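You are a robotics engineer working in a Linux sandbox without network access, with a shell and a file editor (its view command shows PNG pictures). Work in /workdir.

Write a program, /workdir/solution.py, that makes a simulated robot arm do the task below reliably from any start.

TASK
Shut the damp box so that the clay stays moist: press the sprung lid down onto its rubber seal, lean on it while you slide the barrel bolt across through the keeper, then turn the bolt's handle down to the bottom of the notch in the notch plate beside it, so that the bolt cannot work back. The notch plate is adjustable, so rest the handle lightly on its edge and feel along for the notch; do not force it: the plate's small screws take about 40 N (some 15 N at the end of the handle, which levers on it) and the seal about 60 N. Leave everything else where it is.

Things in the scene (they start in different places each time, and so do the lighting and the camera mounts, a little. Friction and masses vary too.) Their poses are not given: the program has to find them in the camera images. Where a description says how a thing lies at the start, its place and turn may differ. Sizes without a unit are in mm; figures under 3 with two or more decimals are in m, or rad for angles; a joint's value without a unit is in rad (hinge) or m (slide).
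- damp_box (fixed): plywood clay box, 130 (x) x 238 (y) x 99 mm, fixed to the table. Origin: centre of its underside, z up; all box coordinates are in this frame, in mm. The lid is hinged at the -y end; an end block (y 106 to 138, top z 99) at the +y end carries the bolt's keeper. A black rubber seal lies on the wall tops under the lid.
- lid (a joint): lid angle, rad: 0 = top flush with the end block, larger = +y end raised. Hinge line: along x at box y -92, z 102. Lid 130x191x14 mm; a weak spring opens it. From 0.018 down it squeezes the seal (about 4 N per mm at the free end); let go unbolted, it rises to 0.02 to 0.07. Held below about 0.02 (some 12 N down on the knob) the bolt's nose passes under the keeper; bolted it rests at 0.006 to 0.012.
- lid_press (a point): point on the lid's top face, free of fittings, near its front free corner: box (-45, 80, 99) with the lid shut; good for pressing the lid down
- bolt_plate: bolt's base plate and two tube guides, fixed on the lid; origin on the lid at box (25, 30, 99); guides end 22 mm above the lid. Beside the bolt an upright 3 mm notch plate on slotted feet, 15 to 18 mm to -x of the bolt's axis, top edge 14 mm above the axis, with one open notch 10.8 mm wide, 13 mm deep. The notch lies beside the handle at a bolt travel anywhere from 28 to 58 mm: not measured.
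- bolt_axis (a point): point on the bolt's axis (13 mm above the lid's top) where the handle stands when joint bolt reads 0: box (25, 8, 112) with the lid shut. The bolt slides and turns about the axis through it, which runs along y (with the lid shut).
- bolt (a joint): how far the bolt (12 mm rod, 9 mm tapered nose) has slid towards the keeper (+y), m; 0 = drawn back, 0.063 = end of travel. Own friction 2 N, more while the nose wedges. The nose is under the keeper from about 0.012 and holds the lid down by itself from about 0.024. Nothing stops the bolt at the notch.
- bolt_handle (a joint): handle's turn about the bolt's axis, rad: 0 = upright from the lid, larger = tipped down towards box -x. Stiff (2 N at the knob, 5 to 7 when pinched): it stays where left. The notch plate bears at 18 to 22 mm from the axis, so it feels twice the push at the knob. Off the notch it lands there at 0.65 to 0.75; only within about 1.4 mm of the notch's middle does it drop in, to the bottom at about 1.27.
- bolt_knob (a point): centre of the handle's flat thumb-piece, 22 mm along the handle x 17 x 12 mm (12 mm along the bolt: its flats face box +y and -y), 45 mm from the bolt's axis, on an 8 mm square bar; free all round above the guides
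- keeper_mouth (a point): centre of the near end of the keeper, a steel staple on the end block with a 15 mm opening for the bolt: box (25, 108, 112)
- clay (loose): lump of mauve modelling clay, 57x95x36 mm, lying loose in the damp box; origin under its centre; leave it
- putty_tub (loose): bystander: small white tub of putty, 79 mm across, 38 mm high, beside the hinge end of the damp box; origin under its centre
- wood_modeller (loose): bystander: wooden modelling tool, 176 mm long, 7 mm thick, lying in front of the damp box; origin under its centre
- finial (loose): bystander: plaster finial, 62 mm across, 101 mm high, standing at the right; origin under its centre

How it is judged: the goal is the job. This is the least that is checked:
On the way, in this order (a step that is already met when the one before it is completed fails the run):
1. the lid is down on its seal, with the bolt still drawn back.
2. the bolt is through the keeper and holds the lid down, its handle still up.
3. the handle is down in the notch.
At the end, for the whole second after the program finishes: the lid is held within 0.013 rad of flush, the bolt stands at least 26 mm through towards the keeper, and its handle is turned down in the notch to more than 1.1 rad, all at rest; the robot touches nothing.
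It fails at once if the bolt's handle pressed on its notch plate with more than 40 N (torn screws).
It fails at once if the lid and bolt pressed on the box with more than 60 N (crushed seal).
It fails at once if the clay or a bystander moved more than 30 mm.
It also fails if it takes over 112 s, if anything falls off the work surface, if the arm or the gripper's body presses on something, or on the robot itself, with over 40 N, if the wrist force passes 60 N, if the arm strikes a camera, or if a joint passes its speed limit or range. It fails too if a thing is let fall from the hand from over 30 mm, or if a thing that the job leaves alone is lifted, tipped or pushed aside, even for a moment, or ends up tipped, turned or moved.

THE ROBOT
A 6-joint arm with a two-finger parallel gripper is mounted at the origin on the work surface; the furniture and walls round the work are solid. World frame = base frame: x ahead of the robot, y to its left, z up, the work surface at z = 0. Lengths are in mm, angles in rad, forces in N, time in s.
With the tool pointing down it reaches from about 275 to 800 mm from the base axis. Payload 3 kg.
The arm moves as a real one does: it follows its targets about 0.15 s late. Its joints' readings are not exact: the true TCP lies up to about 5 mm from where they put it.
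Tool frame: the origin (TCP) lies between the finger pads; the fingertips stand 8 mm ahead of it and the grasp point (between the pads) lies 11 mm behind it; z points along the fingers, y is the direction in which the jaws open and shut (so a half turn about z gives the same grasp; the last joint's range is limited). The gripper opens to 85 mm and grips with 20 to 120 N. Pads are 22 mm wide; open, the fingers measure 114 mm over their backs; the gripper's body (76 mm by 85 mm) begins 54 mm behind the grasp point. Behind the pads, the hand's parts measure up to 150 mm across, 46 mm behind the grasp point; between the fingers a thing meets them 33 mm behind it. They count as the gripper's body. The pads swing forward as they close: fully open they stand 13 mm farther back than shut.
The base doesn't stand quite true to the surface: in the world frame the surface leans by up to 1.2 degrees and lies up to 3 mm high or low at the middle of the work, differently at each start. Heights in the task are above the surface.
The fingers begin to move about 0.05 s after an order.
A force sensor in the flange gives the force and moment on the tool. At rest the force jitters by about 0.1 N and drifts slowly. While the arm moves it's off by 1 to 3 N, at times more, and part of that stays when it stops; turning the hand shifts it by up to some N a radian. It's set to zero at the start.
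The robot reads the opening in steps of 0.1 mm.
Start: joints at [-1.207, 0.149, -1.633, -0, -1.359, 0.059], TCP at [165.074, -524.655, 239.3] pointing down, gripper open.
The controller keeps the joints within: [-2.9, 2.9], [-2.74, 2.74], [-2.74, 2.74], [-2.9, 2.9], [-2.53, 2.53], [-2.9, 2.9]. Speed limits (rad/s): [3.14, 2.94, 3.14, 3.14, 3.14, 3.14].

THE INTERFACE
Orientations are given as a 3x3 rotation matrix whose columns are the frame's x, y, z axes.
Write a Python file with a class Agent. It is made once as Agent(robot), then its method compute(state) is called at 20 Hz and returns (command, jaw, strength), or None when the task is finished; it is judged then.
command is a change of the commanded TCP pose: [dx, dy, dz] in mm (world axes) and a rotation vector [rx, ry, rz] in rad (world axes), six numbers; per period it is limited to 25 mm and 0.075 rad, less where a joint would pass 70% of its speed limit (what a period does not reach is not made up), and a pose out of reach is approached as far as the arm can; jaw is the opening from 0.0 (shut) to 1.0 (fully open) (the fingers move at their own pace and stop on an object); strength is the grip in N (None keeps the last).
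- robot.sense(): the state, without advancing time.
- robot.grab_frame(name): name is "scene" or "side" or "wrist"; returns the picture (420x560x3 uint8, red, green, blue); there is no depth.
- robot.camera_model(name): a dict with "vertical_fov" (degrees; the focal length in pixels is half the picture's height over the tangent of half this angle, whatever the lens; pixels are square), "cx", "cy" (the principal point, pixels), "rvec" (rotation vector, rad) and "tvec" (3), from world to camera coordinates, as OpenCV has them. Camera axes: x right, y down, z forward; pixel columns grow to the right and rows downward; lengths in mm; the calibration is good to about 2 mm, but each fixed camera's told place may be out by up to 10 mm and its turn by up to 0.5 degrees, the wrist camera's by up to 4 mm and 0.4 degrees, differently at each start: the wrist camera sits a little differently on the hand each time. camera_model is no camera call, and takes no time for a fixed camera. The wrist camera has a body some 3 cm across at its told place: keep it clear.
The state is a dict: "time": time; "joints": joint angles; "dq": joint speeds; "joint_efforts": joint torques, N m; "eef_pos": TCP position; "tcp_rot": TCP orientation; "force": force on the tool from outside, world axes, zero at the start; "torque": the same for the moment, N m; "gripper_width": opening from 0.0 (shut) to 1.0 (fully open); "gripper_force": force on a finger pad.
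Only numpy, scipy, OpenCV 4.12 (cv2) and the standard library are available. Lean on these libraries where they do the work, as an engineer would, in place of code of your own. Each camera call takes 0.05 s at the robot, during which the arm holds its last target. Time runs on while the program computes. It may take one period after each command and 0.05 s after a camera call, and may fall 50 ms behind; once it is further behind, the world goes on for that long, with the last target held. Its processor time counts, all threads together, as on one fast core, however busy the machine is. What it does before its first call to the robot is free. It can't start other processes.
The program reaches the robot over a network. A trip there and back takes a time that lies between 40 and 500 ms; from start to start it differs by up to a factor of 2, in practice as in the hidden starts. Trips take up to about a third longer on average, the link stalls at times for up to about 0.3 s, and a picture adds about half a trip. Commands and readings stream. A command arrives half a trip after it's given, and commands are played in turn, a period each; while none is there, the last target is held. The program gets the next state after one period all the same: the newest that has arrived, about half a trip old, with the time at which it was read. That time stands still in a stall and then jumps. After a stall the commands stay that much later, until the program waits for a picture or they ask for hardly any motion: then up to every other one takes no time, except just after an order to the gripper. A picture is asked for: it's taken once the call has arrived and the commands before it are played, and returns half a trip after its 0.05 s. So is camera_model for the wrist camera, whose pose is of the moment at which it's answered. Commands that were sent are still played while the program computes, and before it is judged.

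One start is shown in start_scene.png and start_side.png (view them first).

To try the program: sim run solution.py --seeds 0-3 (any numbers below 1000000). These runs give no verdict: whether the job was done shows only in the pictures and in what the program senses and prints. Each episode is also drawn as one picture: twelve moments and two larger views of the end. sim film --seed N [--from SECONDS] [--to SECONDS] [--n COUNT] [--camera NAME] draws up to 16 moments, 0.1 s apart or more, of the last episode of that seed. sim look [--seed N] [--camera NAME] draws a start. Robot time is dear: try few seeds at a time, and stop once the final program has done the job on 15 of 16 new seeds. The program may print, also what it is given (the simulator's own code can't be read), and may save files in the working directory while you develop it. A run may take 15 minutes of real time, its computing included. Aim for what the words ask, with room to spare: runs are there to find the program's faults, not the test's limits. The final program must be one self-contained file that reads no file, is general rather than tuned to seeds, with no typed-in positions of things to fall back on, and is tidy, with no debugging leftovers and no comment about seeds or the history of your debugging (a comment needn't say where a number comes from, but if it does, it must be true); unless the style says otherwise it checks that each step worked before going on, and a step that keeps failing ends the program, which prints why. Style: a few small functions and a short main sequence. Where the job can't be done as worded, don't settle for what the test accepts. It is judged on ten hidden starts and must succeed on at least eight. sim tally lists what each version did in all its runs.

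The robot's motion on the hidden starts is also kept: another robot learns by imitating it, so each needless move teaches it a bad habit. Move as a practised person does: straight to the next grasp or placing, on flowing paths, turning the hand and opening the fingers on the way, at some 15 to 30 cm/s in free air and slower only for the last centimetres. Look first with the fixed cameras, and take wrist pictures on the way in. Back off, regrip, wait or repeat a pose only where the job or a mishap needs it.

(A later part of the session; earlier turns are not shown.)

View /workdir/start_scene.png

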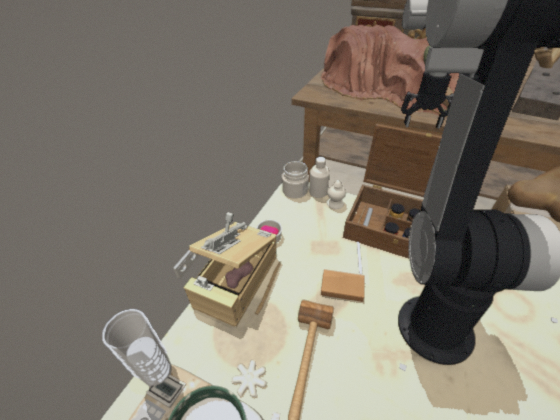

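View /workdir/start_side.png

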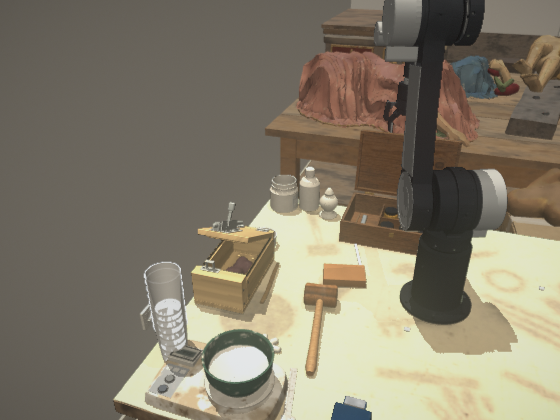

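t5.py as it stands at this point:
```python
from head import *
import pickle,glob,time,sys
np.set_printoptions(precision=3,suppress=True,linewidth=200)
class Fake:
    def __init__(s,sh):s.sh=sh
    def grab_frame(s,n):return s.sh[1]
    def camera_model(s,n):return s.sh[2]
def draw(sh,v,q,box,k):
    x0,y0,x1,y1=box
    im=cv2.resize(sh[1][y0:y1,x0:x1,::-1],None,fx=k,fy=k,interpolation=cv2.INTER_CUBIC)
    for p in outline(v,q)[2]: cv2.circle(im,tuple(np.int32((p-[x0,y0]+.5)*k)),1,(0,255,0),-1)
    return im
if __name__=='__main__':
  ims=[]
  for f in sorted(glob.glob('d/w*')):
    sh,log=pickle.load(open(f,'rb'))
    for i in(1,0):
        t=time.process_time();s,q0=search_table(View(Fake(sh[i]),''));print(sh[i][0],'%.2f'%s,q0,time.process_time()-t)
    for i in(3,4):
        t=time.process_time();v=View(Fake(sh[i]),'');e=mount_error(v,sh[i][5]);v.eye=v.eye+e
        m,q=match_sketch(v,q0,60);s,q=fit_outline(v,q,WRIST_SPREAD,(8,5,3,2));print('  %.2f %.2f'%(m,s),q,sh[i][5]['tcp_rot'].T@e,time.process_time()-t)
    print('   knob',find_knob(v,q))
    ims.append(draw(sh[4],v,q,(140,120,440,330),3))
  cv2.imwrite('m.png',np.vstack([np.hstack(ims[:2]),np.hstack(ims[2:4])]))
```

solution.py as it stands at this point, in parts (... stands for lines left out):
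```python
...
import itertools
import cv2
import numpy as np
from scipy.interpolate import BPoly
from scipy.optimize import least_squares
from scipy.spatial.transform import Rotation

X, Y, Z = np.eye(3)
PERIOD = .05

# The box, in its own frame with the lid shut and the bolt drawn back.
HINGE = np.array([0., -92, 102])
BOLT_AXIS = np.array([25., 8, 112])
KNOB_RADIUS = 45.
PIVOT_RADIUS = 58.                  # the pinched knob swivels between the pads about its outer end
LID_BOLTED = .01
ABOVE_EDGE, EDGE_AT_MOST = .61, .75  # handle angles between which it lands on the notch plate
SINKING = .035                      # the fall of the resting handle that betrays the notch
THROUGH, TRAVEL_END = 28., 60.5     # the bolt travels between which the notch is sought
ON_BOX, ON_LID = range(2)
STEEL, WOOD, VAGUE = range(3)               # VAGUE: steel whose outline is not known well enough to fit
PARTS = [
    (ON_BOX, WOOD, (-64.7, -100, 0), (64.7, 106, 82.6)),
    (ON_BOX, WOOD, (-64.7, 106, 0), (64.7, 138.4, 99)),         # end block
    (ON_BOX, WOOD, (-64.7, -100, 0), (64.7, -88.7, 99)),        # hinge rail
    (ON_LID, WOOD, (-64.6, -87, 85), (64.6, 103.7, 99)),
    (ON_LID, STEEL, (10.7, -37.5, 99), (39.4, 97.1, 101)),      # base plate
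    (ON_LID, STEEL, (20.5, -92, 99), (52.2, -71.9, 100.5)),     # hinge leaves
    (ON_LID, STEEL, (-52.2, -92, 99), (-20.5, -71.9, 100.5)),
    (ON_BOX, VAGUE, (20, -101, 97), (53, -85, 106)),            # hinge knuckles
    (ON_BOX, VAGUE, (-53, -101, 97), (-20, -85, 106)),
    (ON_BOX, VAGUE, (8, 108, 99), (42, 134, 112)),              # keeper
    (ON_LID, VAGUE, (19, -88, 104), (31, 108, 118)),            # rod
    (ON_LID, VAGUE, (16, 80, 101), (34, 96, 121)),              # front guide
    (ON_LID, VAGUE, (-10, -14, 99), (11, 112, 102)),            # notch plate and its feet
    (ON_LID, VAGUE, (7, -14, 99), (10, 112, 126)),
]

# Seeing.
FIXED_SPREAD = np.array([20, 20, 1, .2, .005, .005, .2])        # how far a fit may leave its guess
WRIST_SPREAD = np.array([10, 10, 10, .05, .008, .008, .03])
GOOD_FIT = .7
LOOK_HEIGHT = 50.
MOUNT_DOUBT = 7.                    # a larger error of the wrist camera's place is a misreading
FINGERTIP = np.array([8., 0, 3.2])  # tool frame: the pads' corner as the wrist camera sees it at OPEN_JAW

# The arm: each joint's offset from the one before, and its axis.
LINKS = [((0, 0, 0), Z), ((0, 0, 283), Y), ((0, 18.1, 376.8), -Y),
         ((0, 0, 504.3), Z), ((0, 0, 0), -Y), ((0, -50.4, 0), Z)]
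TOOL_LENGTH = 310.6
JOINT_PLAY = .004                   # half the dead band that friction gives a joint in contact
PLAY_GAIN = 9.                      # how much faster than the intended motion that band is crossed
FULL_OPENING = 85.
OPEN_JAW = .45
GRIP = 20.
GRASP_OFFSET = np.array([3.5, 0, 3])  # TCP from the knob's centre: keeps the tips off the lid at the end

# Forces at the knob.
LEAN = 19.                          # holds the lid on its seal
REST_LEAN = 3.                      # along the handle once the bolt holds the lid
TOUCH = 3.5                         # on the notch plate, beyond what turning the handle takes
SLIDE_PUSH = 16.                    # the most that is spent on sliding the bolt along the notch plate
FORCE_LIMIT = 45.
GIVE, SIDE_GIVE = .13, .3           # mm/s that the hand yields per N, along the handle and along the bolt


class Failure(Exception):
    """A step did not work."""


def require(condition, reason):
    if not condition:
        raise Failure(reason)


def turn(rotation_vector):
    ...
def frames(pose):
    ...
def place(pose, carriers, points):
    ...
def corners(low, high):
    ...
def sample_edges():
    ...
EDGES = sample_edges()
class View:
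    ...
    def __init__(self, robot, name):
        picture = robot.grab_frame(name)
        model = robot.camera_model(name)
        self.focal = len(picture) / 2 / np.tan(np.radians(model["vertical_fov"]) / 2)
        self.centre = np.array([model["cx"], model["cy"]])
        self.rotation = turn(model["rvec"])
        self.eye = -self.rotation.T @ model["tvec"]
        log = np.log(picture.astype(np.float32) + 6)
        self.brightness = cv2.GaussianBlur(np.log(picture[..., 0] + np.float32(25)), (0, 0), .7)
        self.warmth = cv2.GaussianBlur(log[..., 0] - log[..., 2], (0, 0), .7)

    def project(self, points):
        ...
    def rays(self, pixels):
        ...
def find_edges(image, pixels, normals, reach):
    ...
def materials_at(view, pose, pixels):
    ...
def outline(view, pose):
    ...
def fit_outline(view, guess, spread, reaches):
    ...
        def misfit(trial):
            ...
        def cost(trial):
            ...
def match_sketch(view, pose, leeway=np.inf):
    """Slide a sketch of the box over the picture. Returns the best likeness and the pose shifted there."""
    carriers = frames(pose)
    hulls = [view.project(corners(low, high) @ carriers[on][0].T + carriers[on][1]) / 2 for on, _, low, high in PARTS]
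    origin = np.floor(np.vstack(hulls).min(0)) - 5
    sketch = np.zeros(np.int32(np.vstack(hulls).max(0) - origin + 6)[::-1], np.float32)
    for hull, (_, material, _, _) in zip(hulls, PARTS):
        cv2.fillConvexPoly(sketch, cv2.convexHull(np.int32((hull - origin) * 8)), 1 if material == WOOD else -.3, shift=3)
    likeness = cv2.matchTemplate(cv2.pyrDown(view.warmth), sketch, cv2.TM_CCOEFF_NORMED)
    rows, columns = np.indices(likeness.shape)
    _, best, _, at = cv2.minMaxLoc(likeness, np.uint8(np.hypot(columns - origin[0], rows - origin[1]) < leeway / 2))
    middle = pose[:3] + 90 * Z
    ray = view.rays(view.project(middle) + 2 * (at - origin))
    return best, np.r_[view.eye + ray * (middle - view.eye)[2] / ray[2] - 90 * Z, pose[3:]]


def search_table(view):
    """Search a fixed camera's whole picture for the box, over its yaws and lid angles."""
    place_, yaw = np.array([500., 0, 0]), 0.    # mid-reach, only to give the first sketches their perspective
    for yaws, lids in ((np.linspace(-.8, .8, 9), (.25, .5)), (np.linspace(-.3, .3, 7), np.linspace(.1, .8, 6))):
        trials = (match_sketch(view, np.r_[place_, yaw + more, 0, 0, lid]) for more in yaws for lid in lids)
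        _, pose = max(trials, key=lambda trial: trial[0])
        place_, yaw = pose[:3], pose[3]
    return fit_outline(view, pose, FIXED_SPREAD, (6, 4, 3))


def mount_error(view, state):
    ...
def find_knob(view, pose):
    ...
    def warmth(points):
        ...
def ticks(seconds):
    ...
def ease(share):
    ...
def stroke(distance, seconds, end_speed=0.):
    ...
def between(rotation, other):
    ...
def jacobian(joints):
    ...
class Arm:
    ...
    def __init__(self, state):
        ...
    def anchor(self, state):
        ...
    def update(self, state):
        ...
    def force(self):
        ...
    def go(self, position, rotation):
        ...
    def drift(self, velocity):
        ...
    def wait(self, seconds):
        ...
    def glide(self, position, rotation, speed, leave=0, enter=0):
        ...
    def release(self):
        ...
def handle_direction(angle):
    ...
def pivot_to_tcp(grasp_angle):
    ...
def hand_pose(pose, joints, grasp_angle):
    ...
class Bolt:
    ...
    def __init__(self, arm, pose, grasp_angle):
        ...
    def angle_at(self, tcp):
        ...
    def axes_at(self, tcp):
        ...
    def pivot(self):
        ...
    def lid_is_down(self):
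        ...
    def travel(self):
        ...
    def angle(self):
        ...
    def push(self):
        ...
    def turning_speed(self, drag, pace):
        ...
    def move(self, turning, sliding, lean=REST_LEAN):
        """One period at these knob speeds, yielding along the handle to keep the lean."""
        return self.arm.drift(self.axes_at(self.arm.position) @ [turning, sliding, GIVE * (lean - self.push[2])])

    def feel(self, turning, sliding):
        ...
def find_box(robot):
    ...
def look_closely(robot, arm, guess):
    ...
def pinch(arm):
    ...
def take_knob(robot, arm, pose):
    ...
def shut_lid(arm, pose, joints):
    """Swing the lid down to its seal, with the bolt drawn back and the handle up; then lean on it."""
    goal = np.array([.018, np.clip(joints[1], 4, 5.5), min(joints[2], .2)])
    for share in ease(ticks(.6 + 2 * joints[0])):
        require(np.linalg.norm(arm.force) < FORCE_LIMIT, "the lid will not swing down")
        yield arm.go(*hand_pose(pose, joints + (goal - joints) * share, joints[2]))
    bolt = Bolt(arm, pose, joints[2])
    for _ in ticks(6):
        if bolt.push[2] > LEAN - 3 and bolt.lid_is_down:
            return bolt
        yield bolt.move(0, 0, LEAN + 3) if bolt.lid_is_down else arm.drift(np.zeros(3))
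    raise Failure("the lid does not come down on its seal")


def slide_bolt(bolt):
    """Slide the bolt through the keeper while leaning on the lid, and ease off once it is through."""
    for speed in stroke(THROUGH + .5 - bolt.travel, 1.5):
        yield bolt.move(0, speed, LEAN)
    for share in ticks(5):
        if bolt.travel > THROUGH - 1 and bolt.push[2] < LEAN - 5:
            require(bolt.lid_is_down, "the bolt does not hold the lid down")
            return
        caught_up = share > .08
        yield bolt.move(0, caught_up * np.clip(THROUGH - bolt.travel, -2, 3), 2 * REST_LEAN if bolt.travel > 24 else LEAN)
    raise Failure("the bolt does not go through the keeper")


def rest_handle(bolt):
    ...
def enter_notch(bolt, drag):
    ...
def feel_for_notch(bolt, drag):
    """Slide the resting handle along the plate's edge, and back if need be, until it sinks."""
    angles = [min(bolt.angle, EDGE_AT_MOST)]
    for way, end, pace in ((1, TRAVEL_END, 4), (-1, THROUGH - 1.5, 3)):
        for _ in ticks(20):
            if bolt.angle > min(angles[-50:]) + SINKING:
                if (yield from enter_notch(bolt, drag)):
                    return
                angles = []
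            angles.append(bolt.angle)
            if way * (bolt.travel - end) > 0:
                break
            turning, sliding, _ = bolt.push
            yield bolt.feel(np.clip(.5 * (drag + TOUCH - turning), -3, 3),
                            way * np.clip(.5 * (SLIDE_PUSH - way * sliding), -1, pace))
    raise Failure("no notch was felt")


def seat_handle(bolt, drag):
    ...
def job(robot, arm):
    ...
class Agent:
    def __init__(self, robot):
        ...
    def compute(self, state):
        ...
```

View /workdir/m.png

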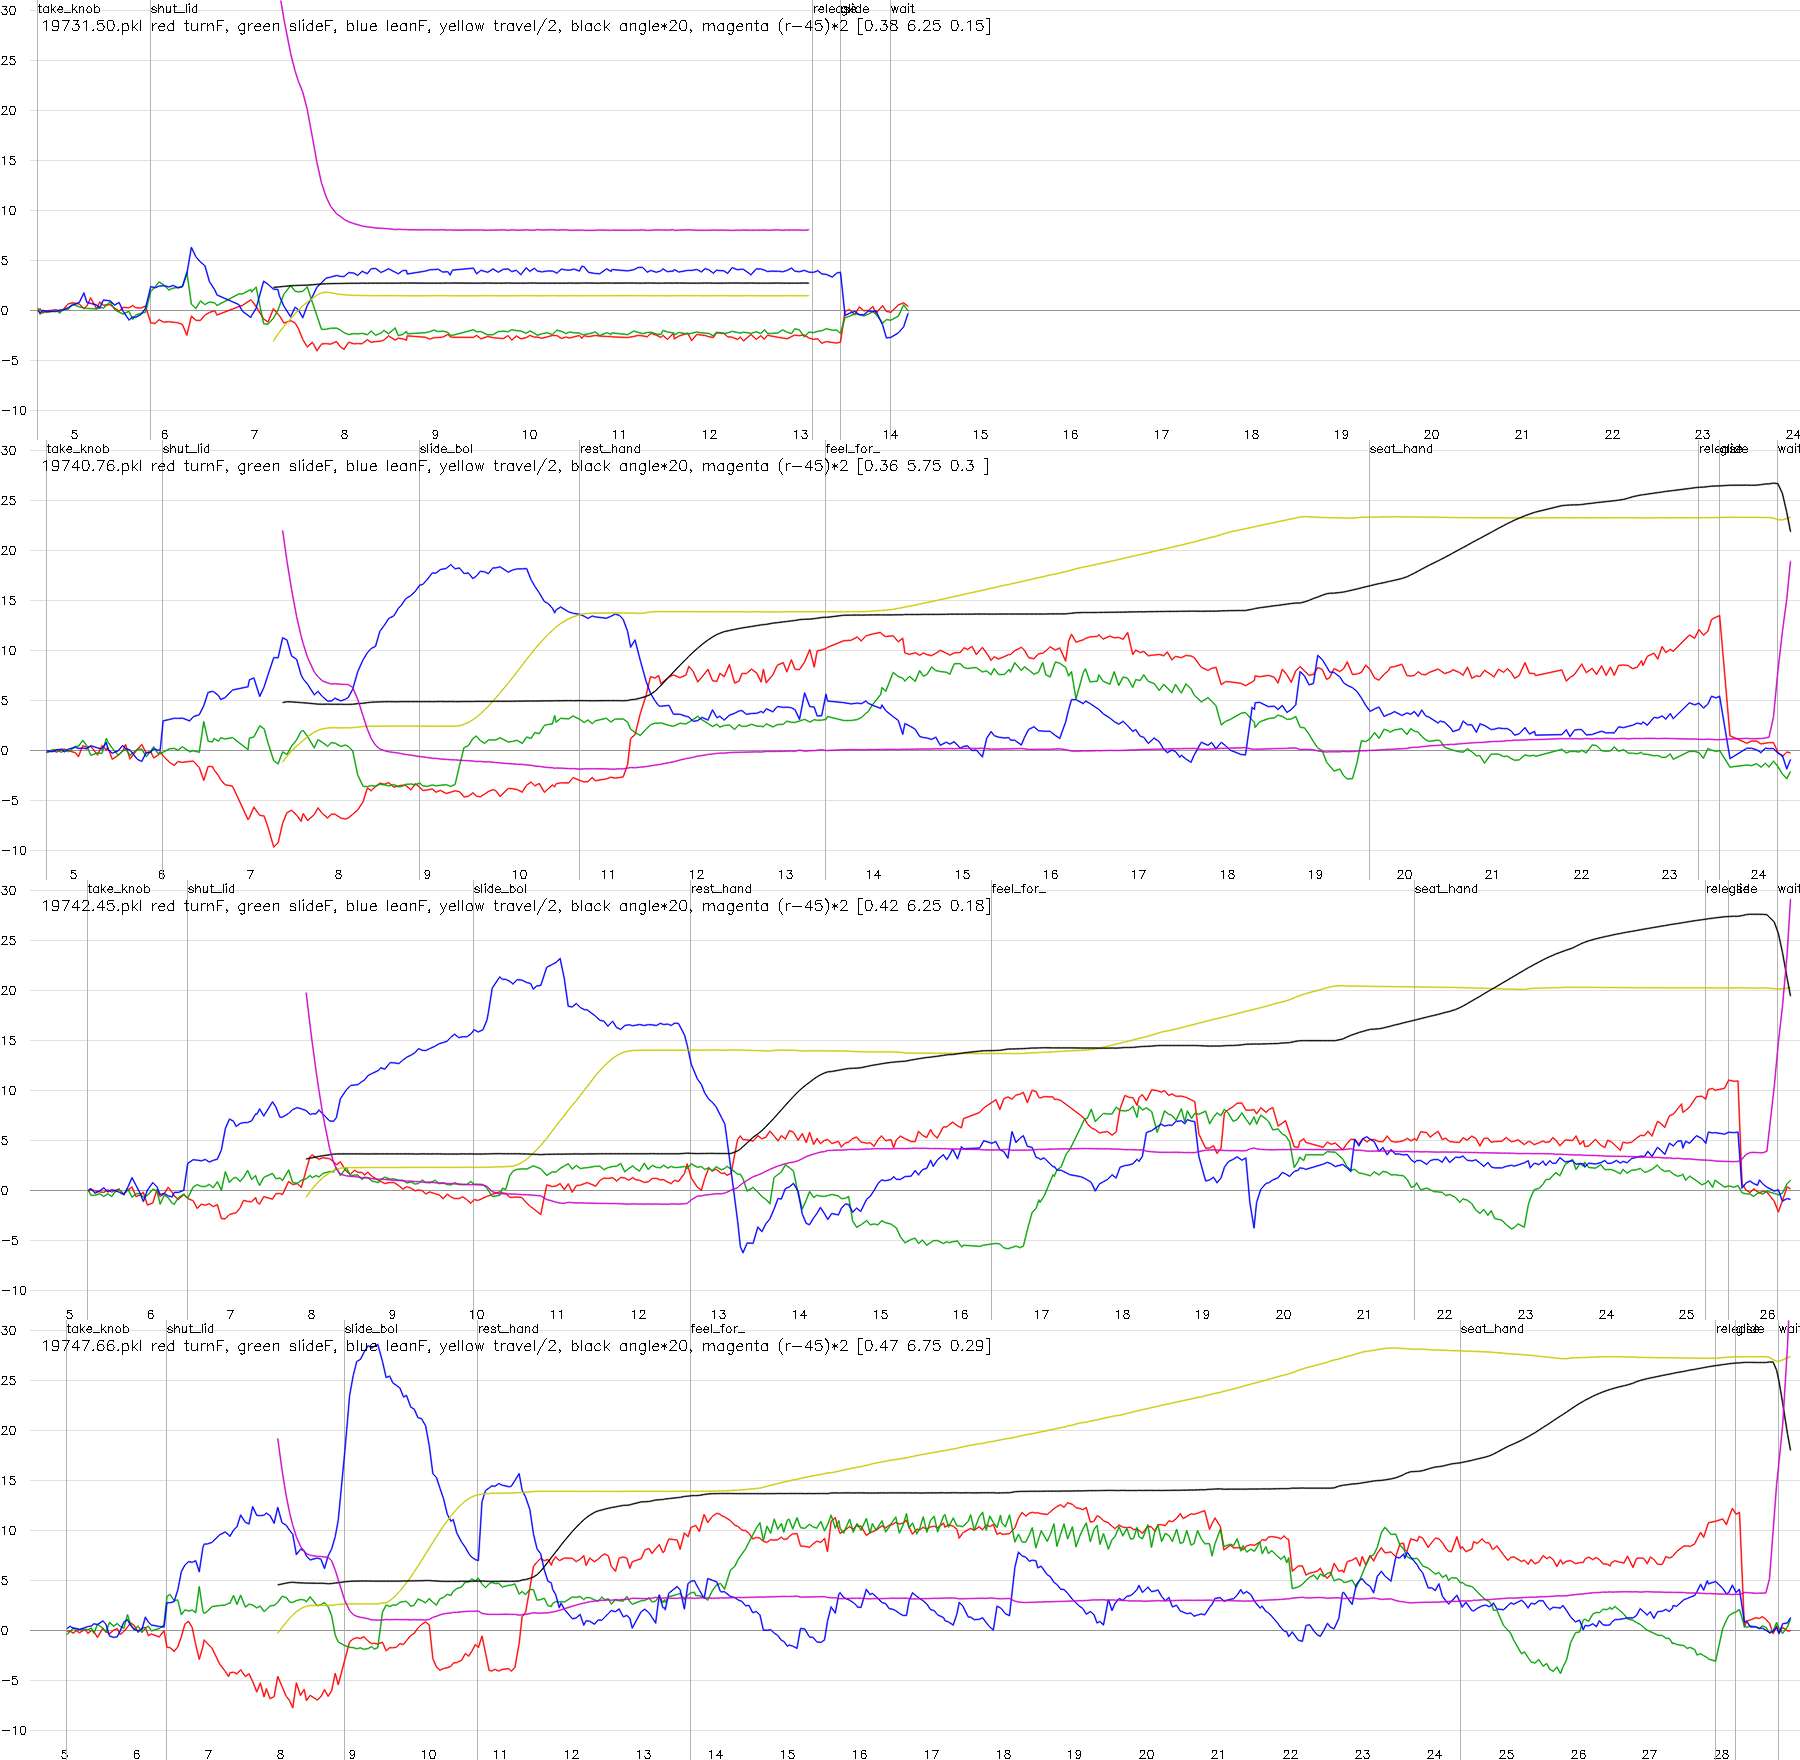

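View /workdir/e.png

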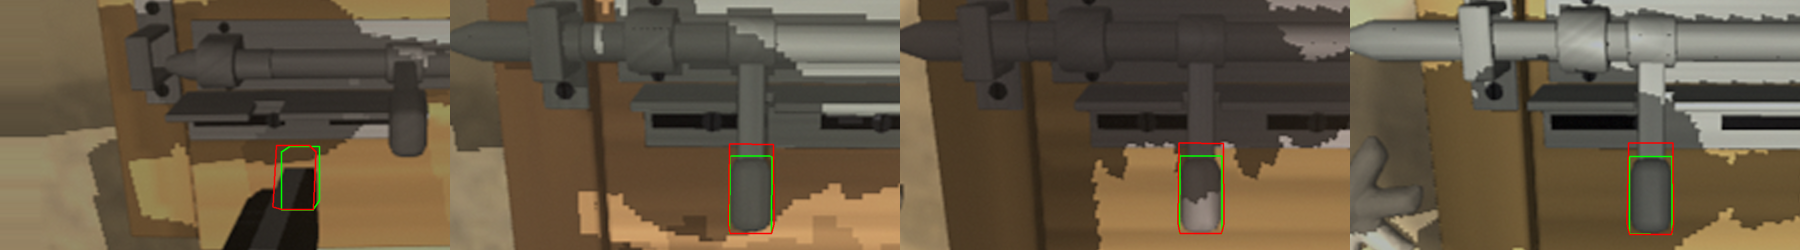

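```bash
cd /workdir; cat > t10.py <<'E'
from solution import *
import pickle,glob,sys
np.set_printoptions(precision=1,suppress=True,linewidth=200,floatmode='fixed',sign=' ')
def data(f):
    sh,log,keep=pickle.load(open(f,'rb'));R,t=frames(np.r_[keep['pose'][:6],.01])[1]
    if not any(l['tag']=='seat_handle' for l in log): return
    z=[l for l in log if l['st']['gripper_width']>.2 and l['st']['time']>12][1:4]
    F0=np.mean([l['st']['force'] for l in z],0);M0=np.mean([l['st']['torque'] for l in z],0);out=[]
    for l in log:
        if l['tag'] in('rest_handle','feel_for_notch','seat_handle','release') and l['st']['gripper_width']<.14:
            st=l['st'];F=(st['force']-F0)@R;M=(st['torque']-M0)@R*1e3;p=(st['eef_pos']-t)@R-BOLT_AXIS;zz=st['tcp_rot'][:,2]@R
            out.append((l['b'][1],M[1]+np.cross(p,F)[1],np.cross(-zz,F)[1],F[0],F[2],np.hypot(F[0],F[2]),l['tag']=='feel_for_notch'))
    return np.array(out)
for f in sorted(glob.glob('d/r_*'))[int(sys.argv[1]):]:
    d=data(f)
    if d is None: continue
    free=((d[:,0]>.3)&(d[:,0]<.58))|((d[:,0]>.88)&(d[:,0]<1.2))
    A=np.c_[-d[free,2],np.ones(free.sum())];c=np.linalg.lstsq(A,d[free,1],rcond=None)[0]
    L=float(sys.argv[2]);m=np.convolve(d[:,1]+L*d[:,2],np.ones(3)/3,'same');fe=d[:,6]>0
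    print(f[-12:-4],'L,c',c,'free %.0f'%np.median(m[free]),'edge med %.0f max %.0f'%(np.median(m[fe]),m[fe].max()),'bottom max %.0f'%m[d[:,0]>1.2].max())
E
python3 t10.py 1 190
```

```text
19342.06 L,c [ 171.2   19.6] free 52 edge med 114 max 281 bottom max 281
19345.01 L,c [ 170.7  150.4] free 189 edge med 269 max 503 bottom max 352
19349.92 L,c [ 168.2   89.4] free 144 edge med 219 max 380 bottom max 261
19468.29 L,c [ 172.5   16.7] free 59 edge med 34 max 124 bottom max 266
19468.83 L,c [ 162.1  114.7] free 188 edge med 215 max 432 bottom max 232
19470.71 L,c [ 149.2 -313.6] free -213 edge med -24 max 185 bottom max 207
19471.48 L,c [165.0 -27.7] free 19 edge med 13 max 79 bottom max 255
19613.86 L,c [ 170.7  124.4] free 164 edge med 216 max 411 bottom max 225
19614.81 L,c [ 161.1   89.9] free 171 edge med 258 max 395 bottom max 303
19617.94 L,c [ 115.2 -576.8] free -337 edge med -89 max 144 bottom max 194
19620.98 L,c [ 162.6  105.8] free 107 edge med 267 max 400 bottom max 261
19740.76 L,c [ 181.2   89.7] free 111 edge med 202 max 408 bottom max 314
19742.45 L,c [ 158.6  168.1] free 245 edge med 352 max 499 bottom max 377
19747.66 L,c [ 152.5   20.7] free 128 edge med 234 max 411 bottom max 261
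```

```bash
cd /workdir; python3 - <<'E'
s=open('solution.py').read()
def rep(a,b):
    global s
    assert s.count(a)==1,a
    s=s.replace(a,b)
rep('''    for _ in ticks(6):
        if bolt.push[2] > LEAN - 3 and bolt.lid_is_down:
            return bolt
        yield bolt.move(0, 0, LEAN + 3) if bolt.lid_is_down else arm.drift(np.zeros(3))
''','''    yield from arm.wait(LAG)
    for _ in ticks(8):
        if bolt.push[2] > LEAN - 3 and bolt.lid_is_down:
            return bolt
        yield bolt.move(0, 0, LEAN + 3)
''')
rep('''    for share in ticks(5):
        if bolt.travel > THROUGH - 1 and bolt.push[2] < LEAN - 5:
            require(bolt.lid_is_down, "the bolt does not hold the lid down")
            return
        caught_up = share > .08
        yield bolt.move(0, caught_up * np.clip(THROUGH - bolt.travel, -2, 3), 2 * REST_LEAN if bolt.travel > 24 else LEAN)
''','''    for elapsed in np.arange(0, 6, PERIOD):
        if bolt.travel > THROUGH - 1 and bolt.push[2] < LEAN - 5:
            require(bolt.lid_is_down, "the bolt does not hold the lid down")
            return
        sliding = np.clip(THROUGH - bolt.travel, -2, 3) if elapsed > LAG else 0
        yield bolt.move(0, sliding, 2 * REST_LEAN if bolt.travel > HOLDS_LID else LEAN)
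''')
rep('''        return self.arm.drift(self.axes_at(self.arm.position) @ [turning, sliding, GIVE * (lean - self.push[2])])''','''        leaning = np.clip(GIVE * (lean - self.push[2]), -1, 2.5)
        return self.arm.drift(self.axes_at(self.arm.position) @ [turning, sliding, leaning])''')
rep("SLIDE_PUSH = 16.","SLIDE_PUSH = 18.")
rep("for _ in ticks(20):","for _ in ticks(25):")
rep('''    place_, yaw = np.array([500., 0, 0]), 0.    # mid-reach, only to give the first sketches their perspective
    for yaws, lids in ((np.linspace(-.8, .8, 9), (.25, .5)), (np.linspace(-.3, .3, 7), np.linspace(.1, .8, 6))):
        trials = (match_sketch(view, np.r_[place_, yaw + more, 0, 0, lid]) for more in yaws for lid in lids)
        _, pose = max(trials, key=lambda trial: trial[0])
        place_, yaw = pose[:3], pose[3]
''','''    sight = view.rays(view.centre)
    pose = np.r_[view.eye - sight * view.eye[2] / sight[2], np.zeros(4)]     # first sketched in mid-picture
    wide, narrow = np.linspace(-.8, .8, 9), np.linspace(-.15, .15, 5)
    for yaws, lids in ((wide, [.4]), (wide, [.25, .5]), (narrow, np.linspace(.15, .75, 7))):
        trials = [match_sketch(view, np.r_[pose[:3], pose[3] + yaw, 0, 0, lid]) for yaw in yaws for lid in lids]
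        _, pose = max(trials, key=lambda trial: trial[0])
''')
rep('''        cv2.fillConvexPoly(sketch, cv2.convexHull(np.int32((hull - origin) * 8)), 1 if material == WOOD else -.3, shift=3)''','''        shade = 1 if material == WOOD else -.3
        cv2.fillConvexPoly(sketch, cv2.convexHull(np.int32((hull - origin) * 8)), shade, shift=3)''')
rep('''        log = np.log(picture.astype(np.float32) + 6)
        self.brightness = cv2.GaussianBlur(np.log(picture[..., 0] + np.float32(25)), (0, 0), .7)
        self.warmth = cv2.GaussianBlur(log[..., 0] - log[..., 2], (0, 0), .7)''','''        red, _, blue = cv2.split(np.float32(picture))
        self.brightness = cv2.GaussianBlur(np.log(red + 25), (0, 0), .7)
        self.warmth = cv2.GaussianBlur(np.log((red + 6) / (blue + 6)), (0, 0), .7)''')
a=s.index("# The box, in its own");b=s.index("PARTS = [")
s=s[:a]+'''# The box, in its own frame with the lid shut and the bolt drawn back.
HINGE = np.array([0., -92, 102])
BOLT_AXIS = np.array([25., 8, 112])
KNOB_RADIUS = 45.
PIVOT_RADIUS = 58.                      # the pinched knob swivels between the pads about its outer end
LID_BOLTED = .01
HOLDS_LID = 24.                         # the bolt travel from which the bolt holds the lid down
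THROUGH, TRAVEL_END = 28., 60.5         # bolt travels between which the notch is sought
ABOVE_EDGE, EDGE_AT_MOST = .61, .75     # handle angles between which it lands on the notch plate
SINKING = .035                          # the fall of the resting handle that betrays the notch

# The box as the cameras see it: blocks, each given by two corners.
ON_BOX, ON_LID = range(2)
STEEL, WOOD, VAGUE = range(3)           # VAGUE: steel whose outline is not known well enough to fit
'''+s[b:]
a=s.index("# Seeing.");b=s.index("class Failure")
s=s[:a].rstrip()+'''
FIXED_SPREAD = np.array([20, 20, 1, .2, .005, .005, .2])        # how far a fit may leave its guess
WRIST_SPREAD = np.array([10, 10, 10, .05, .008, .008, .03])
GOOD_FIT = .65                          # share of the outline that must lie on edges
LOOK_HEIGHT = 50.
MOUNT_DOUBT = 7.                        # a larger error of the wrist camera's place is a misreading
FINGERTIP = np.array([8., 0, 3.2])      # tool frame: the pads' corner as the wrist camera sees it at OPEN_JAW

# The arm. LINKS holds each joint's offset from the one before, and its axis.
LINKS = [((0, 0, 0), Z), ((0, 0, 283), Y), ((0, 18.1, 376.8), -Y),
         ((0, 0, 504.3), Z), ((0, 0, 0), -Y), ((0, -50.4, 0), Z)]
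TOOL_LENGTH = 310.6
LAG = .35                               # about how long a command takes to show in the readings
JOINT_PLAY = .004                       # half the dead band that friction gives a joint in contact
PLAY_GAIN = 9.                          # how much faster than the intended motion that band is crossed
FULL_OPENING = 85.
OPEN_JAW = .45
GRIP = 20.
GRASP_OFFSET = np.array([3.5, 0, 3])    # TCP from the knob's centre: keeps the tips off the lid at the end

# Forces at the knob.
LEAN = 19.                              # holds the lid on its seal
REST_LEAN = 3.                          # along the handle once the bolt holds the lid
TOUCH = 3.5                             # towards the notch plate, beyond what turning the handle takes
SLIDE_PUSH = 18.                        # the most that is spent on sliding the handle along the plate
FORCE_LIMIT = 45.
GIVE, SIDE_GIVE = .13, .3               # mm/s that the hand yields per N, along the handle and along the bolt


'''+s[b:]
open('solution.py','w').write(s)
E
cat > t11.py <<'E'
from solution import *
import pickle,glob,time
from t5 import Fake
np.set_printoptions(precision=2,suppress=True,linewidth=200,floatmode='fixed',sign=' ')
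for f in sorted(glob.glob('d/r_*')):
    sh,log,keep=pickle.load(open(f,'rb'));t=time.process_time();fit,q=search_table(View(Fake(sh[0]),''));print('%.2f'%fit,(q-keep['pose'])[[0,1,2,3,6]],'%.2f s'%(time.process_time()-t))
for f in sorted(glob.glob('d/w_*')):
    sh,log=pickle.load(open(f,'rb'));print([('%.2f'%r[0],r[1][[0,1,3,6]]) for r in [search_table(View(Fake(s),'')) for s in sh[:2]]])
E
OMP_NUM_THREADS=1 python3 t11.py; awk 'length>120' solution.py
```

```text
0.93 [ -5.23 -13.65  -1.76  -0.02   0.00] 0.24 s
0.95 [ 9.26 -5.53  1.75  0.00 -0.01] 0.24 s
0.84 [ 6.67 -4.19  0.60  0.01 -0.01] 0.25 s
0.87 [-1.47  4.35  0.93  0.01 -0.02] 0.22 s
0.86 [ 13.03 -10.48   2.93   0.01   0.00] 0.22 s
0.96 [ 2.33 -8.09  1.54  0.00  0.01] 0.22 s
0.97 [16.63 -7.74  3.83 -0.00  0.00] 0.19 s
0.93 [ 1.02 -5.45 -3.04 -0.01  0.00] 0.20 s
0.89 [ 13.31 -10.42   1.05   0.00  -0.01] 0.20 s
0.85 [-1.20 -6.42  3.16  0.01 -0.02] 0.21 s
0.91 [ 8.45 -3.78 16.60  0.01 -0.00] 0.21 s
0.96 [ 7.60 -3.63  0.40 -0.01  0.01] 0.20 s
0.79 [-4.04 -9.33 -1.46 -0.00 -0.01] 0.28 s
0.92 [ 0.21 -7.58  0.37 -0.00  0.00] 0.29 s
0.93 [ 5.87  3.30  0.10  0.00 -0.02] 0.29 s
0.90 [ 7.67 -8.20  0.96  0.00 -0.02] 0.28 s
[('0.84', array([483.61,  -6.33,  -0.11,   0.47])), ('0.81', array([476.20, -13.19,  -0.12,   0.46]))]
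[('0.93', array([434.13, -30.14,  -0.36,   0.31])), ('0.81', array([434.48, -13.78,  -0.34,   0.28]))]
[('0.87', array([477.38, -22.89,   0.17,   0.37])), ('0.93', array([492.35, -22.16,   0.17,   0.36]))]
[('0.95', array([ 479.27,   57.44,    0.10,    0.29])), ('0.94', array([ 479.60,   46.26,    0.09,    0.29]))]
```

```bash
cd /workdir; sim run solution.py --seeds 15; sim run solution.py --seeds 100-107 | grep -v printed
cat > ends.py <<'E'
import cv2,numpy as np,glob,sys,os
ims=[]
for s in range(int(sys.argv[1]),int(sys.argv[2])+1):
    f=max(glob.glob(f'pics/film_*_{s}.png'),key=os.path.getmtime);im=cv2.imread(f)[675+60:675+330,120:560].copy();cv2.putText(im,str(s),(5,20),0,.7,(0,255,255),2);ims.append(im)
cv2.imwrite('e.png',np.vstack([np.hstack(ims[i:i+4]) for i in range(0,len(ims),4)]))
E
python3 ends.py 100 107
```

View /workdir/e.png

```text
seed 15: ran (30.77 s, 0.23 s of it while the program computed)
  peaks (forces smoothed over 0.04 s; joint_speed as a share of its limit): {'wrist_N': 19.21, 'joint_speed': 0.17}
  printed:
    The box is shut and bolted.
seed 15 drawn, picture: /workdir/pics/film_24_15.png
1 run
seed 100: ran (25.33 s, 0.28 s of it while the program computed)
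  peaks (forces smoothed over 0.04 s; joint_speed as a share of its limit): {'wrist_N': 19.23, 'joint_speed': 0.17}
    The box is shut and bolted.
seed 101: ran (25.25 s, 0.3 s of it while the program computed)
  peaks (forces smoothed over 0.04 s; joint_speed as a share of its limit): {'wrist_N': 20.79, 'joint_speed': 0.16}
    The box is shut and bolted.
seed 102: ran (23.12 s, 0.29 s of it while the program computed)
  peaks (forces smoothed over 0.04 s; joint_speed as a share of its limit): {'wrist_N': 19.14, 'joint_speed': 0.17}
    The box is shut and bolted.
seed 103: ran (28.17 s, 0.31 s of it while the program computed)
  peaks (forces smoothed over 0.04 s; joint_speed as a share of its limit): {'wrist_N': 21.99, 'joint_speed': 0.18}
    The box is shut and bolted.
seed 104: ran (25.69 s, 0.23 s of it while the program computed)
  peaks (forces smoothed over 0.04 s; joint_speed as a share of its limit): {'wrist_N': 19.16, 'joint_speed': 0.18}
    The box is shut and bolted.
seed 105: ran (25.25 s, 0.33 s of it while the program computed)
  peaks (forces smoothed over 0.04 s; joint_speed as a share of its limit): {'wrist_N': 20.26, 'joint_speed': 0.17}
    The box is shut and bolted.
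seed 106: ran (24.95 s, 0.28 s of it while the program computed)
  peaks (forces smoothed over 0.04 s; joint_speed as a share of its limit): {'wrist_N': 19.82, 'joint_speed': 0.18}
    The box is shut and bolted.
seed 107: ran (24.21 s, 0.26 s of it while the program computed)
  peaks (forces smoothed over 0.04 s; joint_speed as a share of its limit): {'wrist_N': 20.85, 'joint_speed': 0.16}
    The box is shut and bolted.
seed 100 drawn, picture: /workdir/pics/film_32_100.png
seed 101 drawn, picture: /workdir/pics/film_32_101.png
seed 102 drawn, picture: /workdir/pics/film_32_102.png
seed 103 drawn, picture: /workdir/pics/film_32_103.png
seed 104 drawn, picture: /workdir/pics/film_32_104.png
seed 105 drawn, picture: /workdir/pics/film_32_105.png
seed 106 drawn, picture: /workdir/pics/film_32_106.png
seed 107 drawn, picture: /workdir/pics/film_32_107.png
8 run
```

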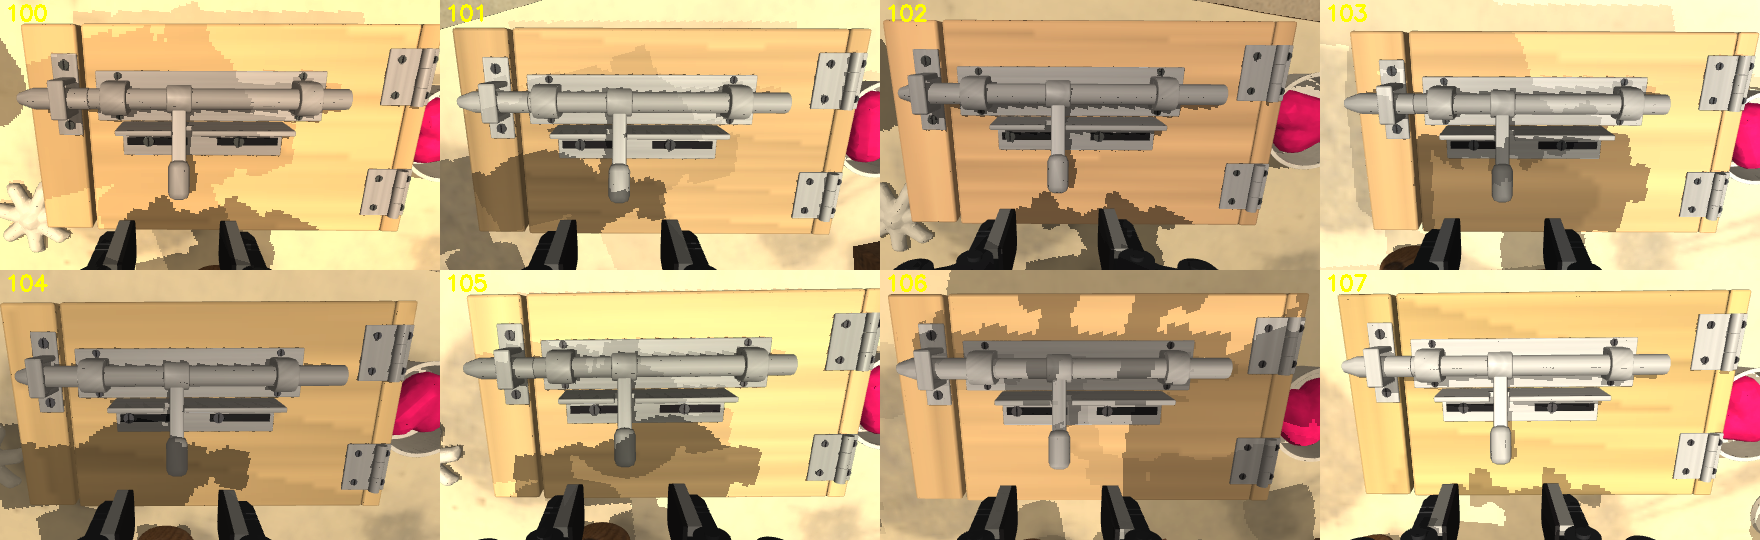

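```bash
cd /workdir; sim run solution.py --seeds 108-115 | grep -v -e printed -e drawn; python3 ends.py 108 115; sim film --seed 110 --from 0.5 --to 10 --n 16 --camera side; sim tally | tail -8
```

View /workdir/e.png

```text
seed 108: ran (28.55 s, 0.24 s of it while the program computed)
  peaks (forces smoothed over 0.04 s; joint_speed as a share of its limit): {'wrist_N': 22.06, 'joint_speed': 0.17}
    The box is shut and bolted.
seed 109: ran (27.27 s, 0.32 s of it while the program computed)
  peaks (forces smoothed over 0.04 s; joint_speed as a share of its limit): {'wrist_N': 18.49, 'joint_speed': 0.17}
    The box is shut and bolted.
seed 110: ran (30.58 s, 0.33 s of it while the program computed)
  peaks (forces smoothed over 0.04 s; joint_speed as a share of its limit): {'wrist_N': 21.41, 'joint_speed': 0.18}
    The box is shut and bolted.
seed 111: ran (28.3 s, 0.27 s of it while the program computed)
  peaks (forces smoothed over 0.04 s; joint_speed as a share of its limit): {'wrist_N': 19.58, 'joint_speed': 0.15}
    The box is shut and bolted.
seed 112: ran (29.49 s, 0.19 s of it while the program computed)
  peaks (forces smoothed over 0.04 s; joint_speed as a share of its limit): {'wrist_N': 18.78, 'joint_speed': 0.19}
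    The box is shut and bolted.
seed 113: ran (31.33 s, 0.26 s of it while the program computed)
  peaks (forces smoothed over 0.04 s; joint_speed as a share of its limit): {'wrist_N': 19.65, 'joint_speed': 0.15}
    The box is shut and bolted.
seed 114: ran (25.37 s, 0.24 s of it while the program computed)
  peaks (forces smoothed over 0.04 s; joint_speed as a share of its limit): {'wrist_N': 18.88, 'joint_speed': 0.18}
    The box is shut and bolted.
seed 115: ran (26.65 s, 0.24 s of it while the program computed)
  peaks (forces smoothed over 0.04 s; joint_speed as a share of its limit): {'wrist_N': 19.34, 'joint_speed': 0.18}
    The box is shut and bolted.
8 run
picture: /workdir/pics/part_3_110.png
version 2, probe1.py: 4 runs, on seeds 0-3; peak wrist force 20 N, highest fall 0 mm, largest shift of a thing to be left alone 0 mm
version 3, exp1.py: 1 runs, on seeds 0; peak wrist force 26 N, highest fall 0 mm, largest shift of a thing to be left alone 0 mm
version 4, dbg.py: 1 runs, on seeds 0; peak wrist force 21 N, highest fall 0 mm, largest shift of a thing to be left alone 0 mm
version 5, dbg.py: 3 runs, on seeds 1-3; peak wrist force 24 N, highest fall 0 mm, largest shift of a thing to be left alone 0 mm
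version 6, dbg.py: 4 runs, on seeds 4-7; peak wrist force 29 N, highest fall 0 mm, largest shift of a thing to be left alone 0 mm
version 7, dbg.py: 4 runs, on seeds 8-11; peak wrist force 30 N, highest fall 0 mm, largest shift of a thing to be left alone 0 mm
version 8, dbg.py: 4 runs, on seeds 12-15; peak wrist force 27 N, highest fall 0 mm, largest shift of a thing to be left alone 0 mm
version 9, solution.py as it stands: 17 runs, on seeds 15,100-115; peak wrist force 22 N, highest fall 0 mm, largest shift of a thing to be left alone 0 mm
```

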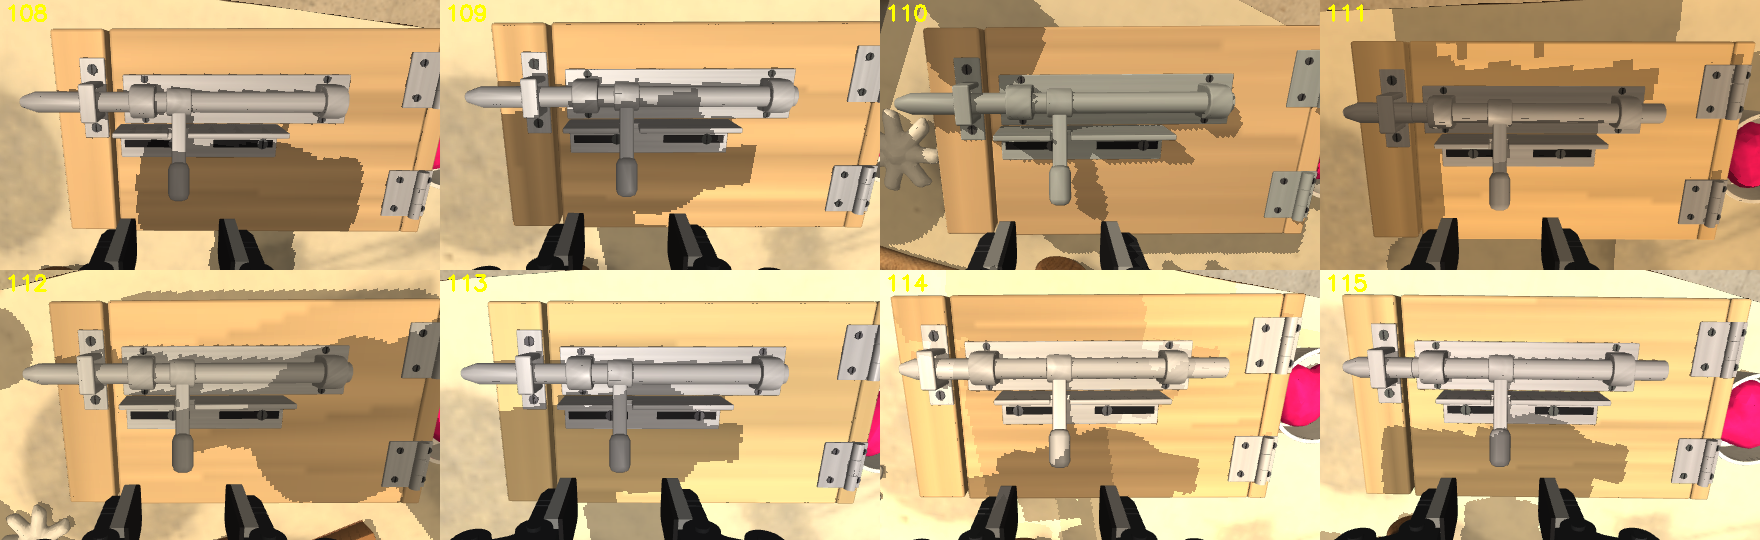

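View /workdir/pics/part_3_110.png

```bash
cd /workdir; mkdir -p dev; for f in *.py *.txt *.sh m.png r.png e.png e1.png d; do [ "$f" != solution.py ] && mv "$f" dev/; done; rm -rf __pycache__; ls; grep -n -i -e seed -e open\( -e print solution.py; sim tally | tail -1
```

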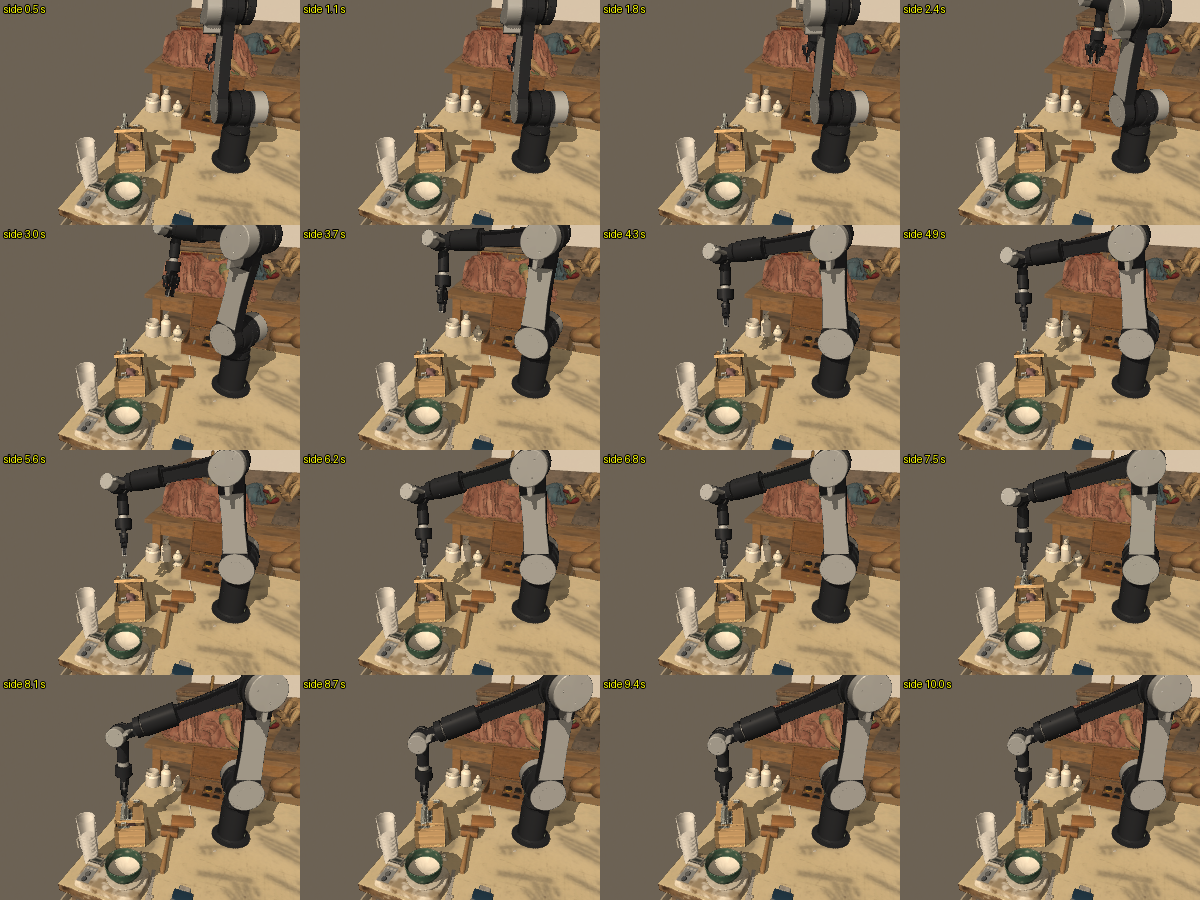

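```text
dev
pics
solution.py
start_scene.png
start_side.png
576:        print("The box is shut and bolted.")
578:        print("Stopped:", failure)
version 9, solution.py as it stands: 17 runs, on seeds 15,100-115; peak wrist force 22 N, highest fall 0 mm, largest shift of a thing to be left alone 0 mm
```

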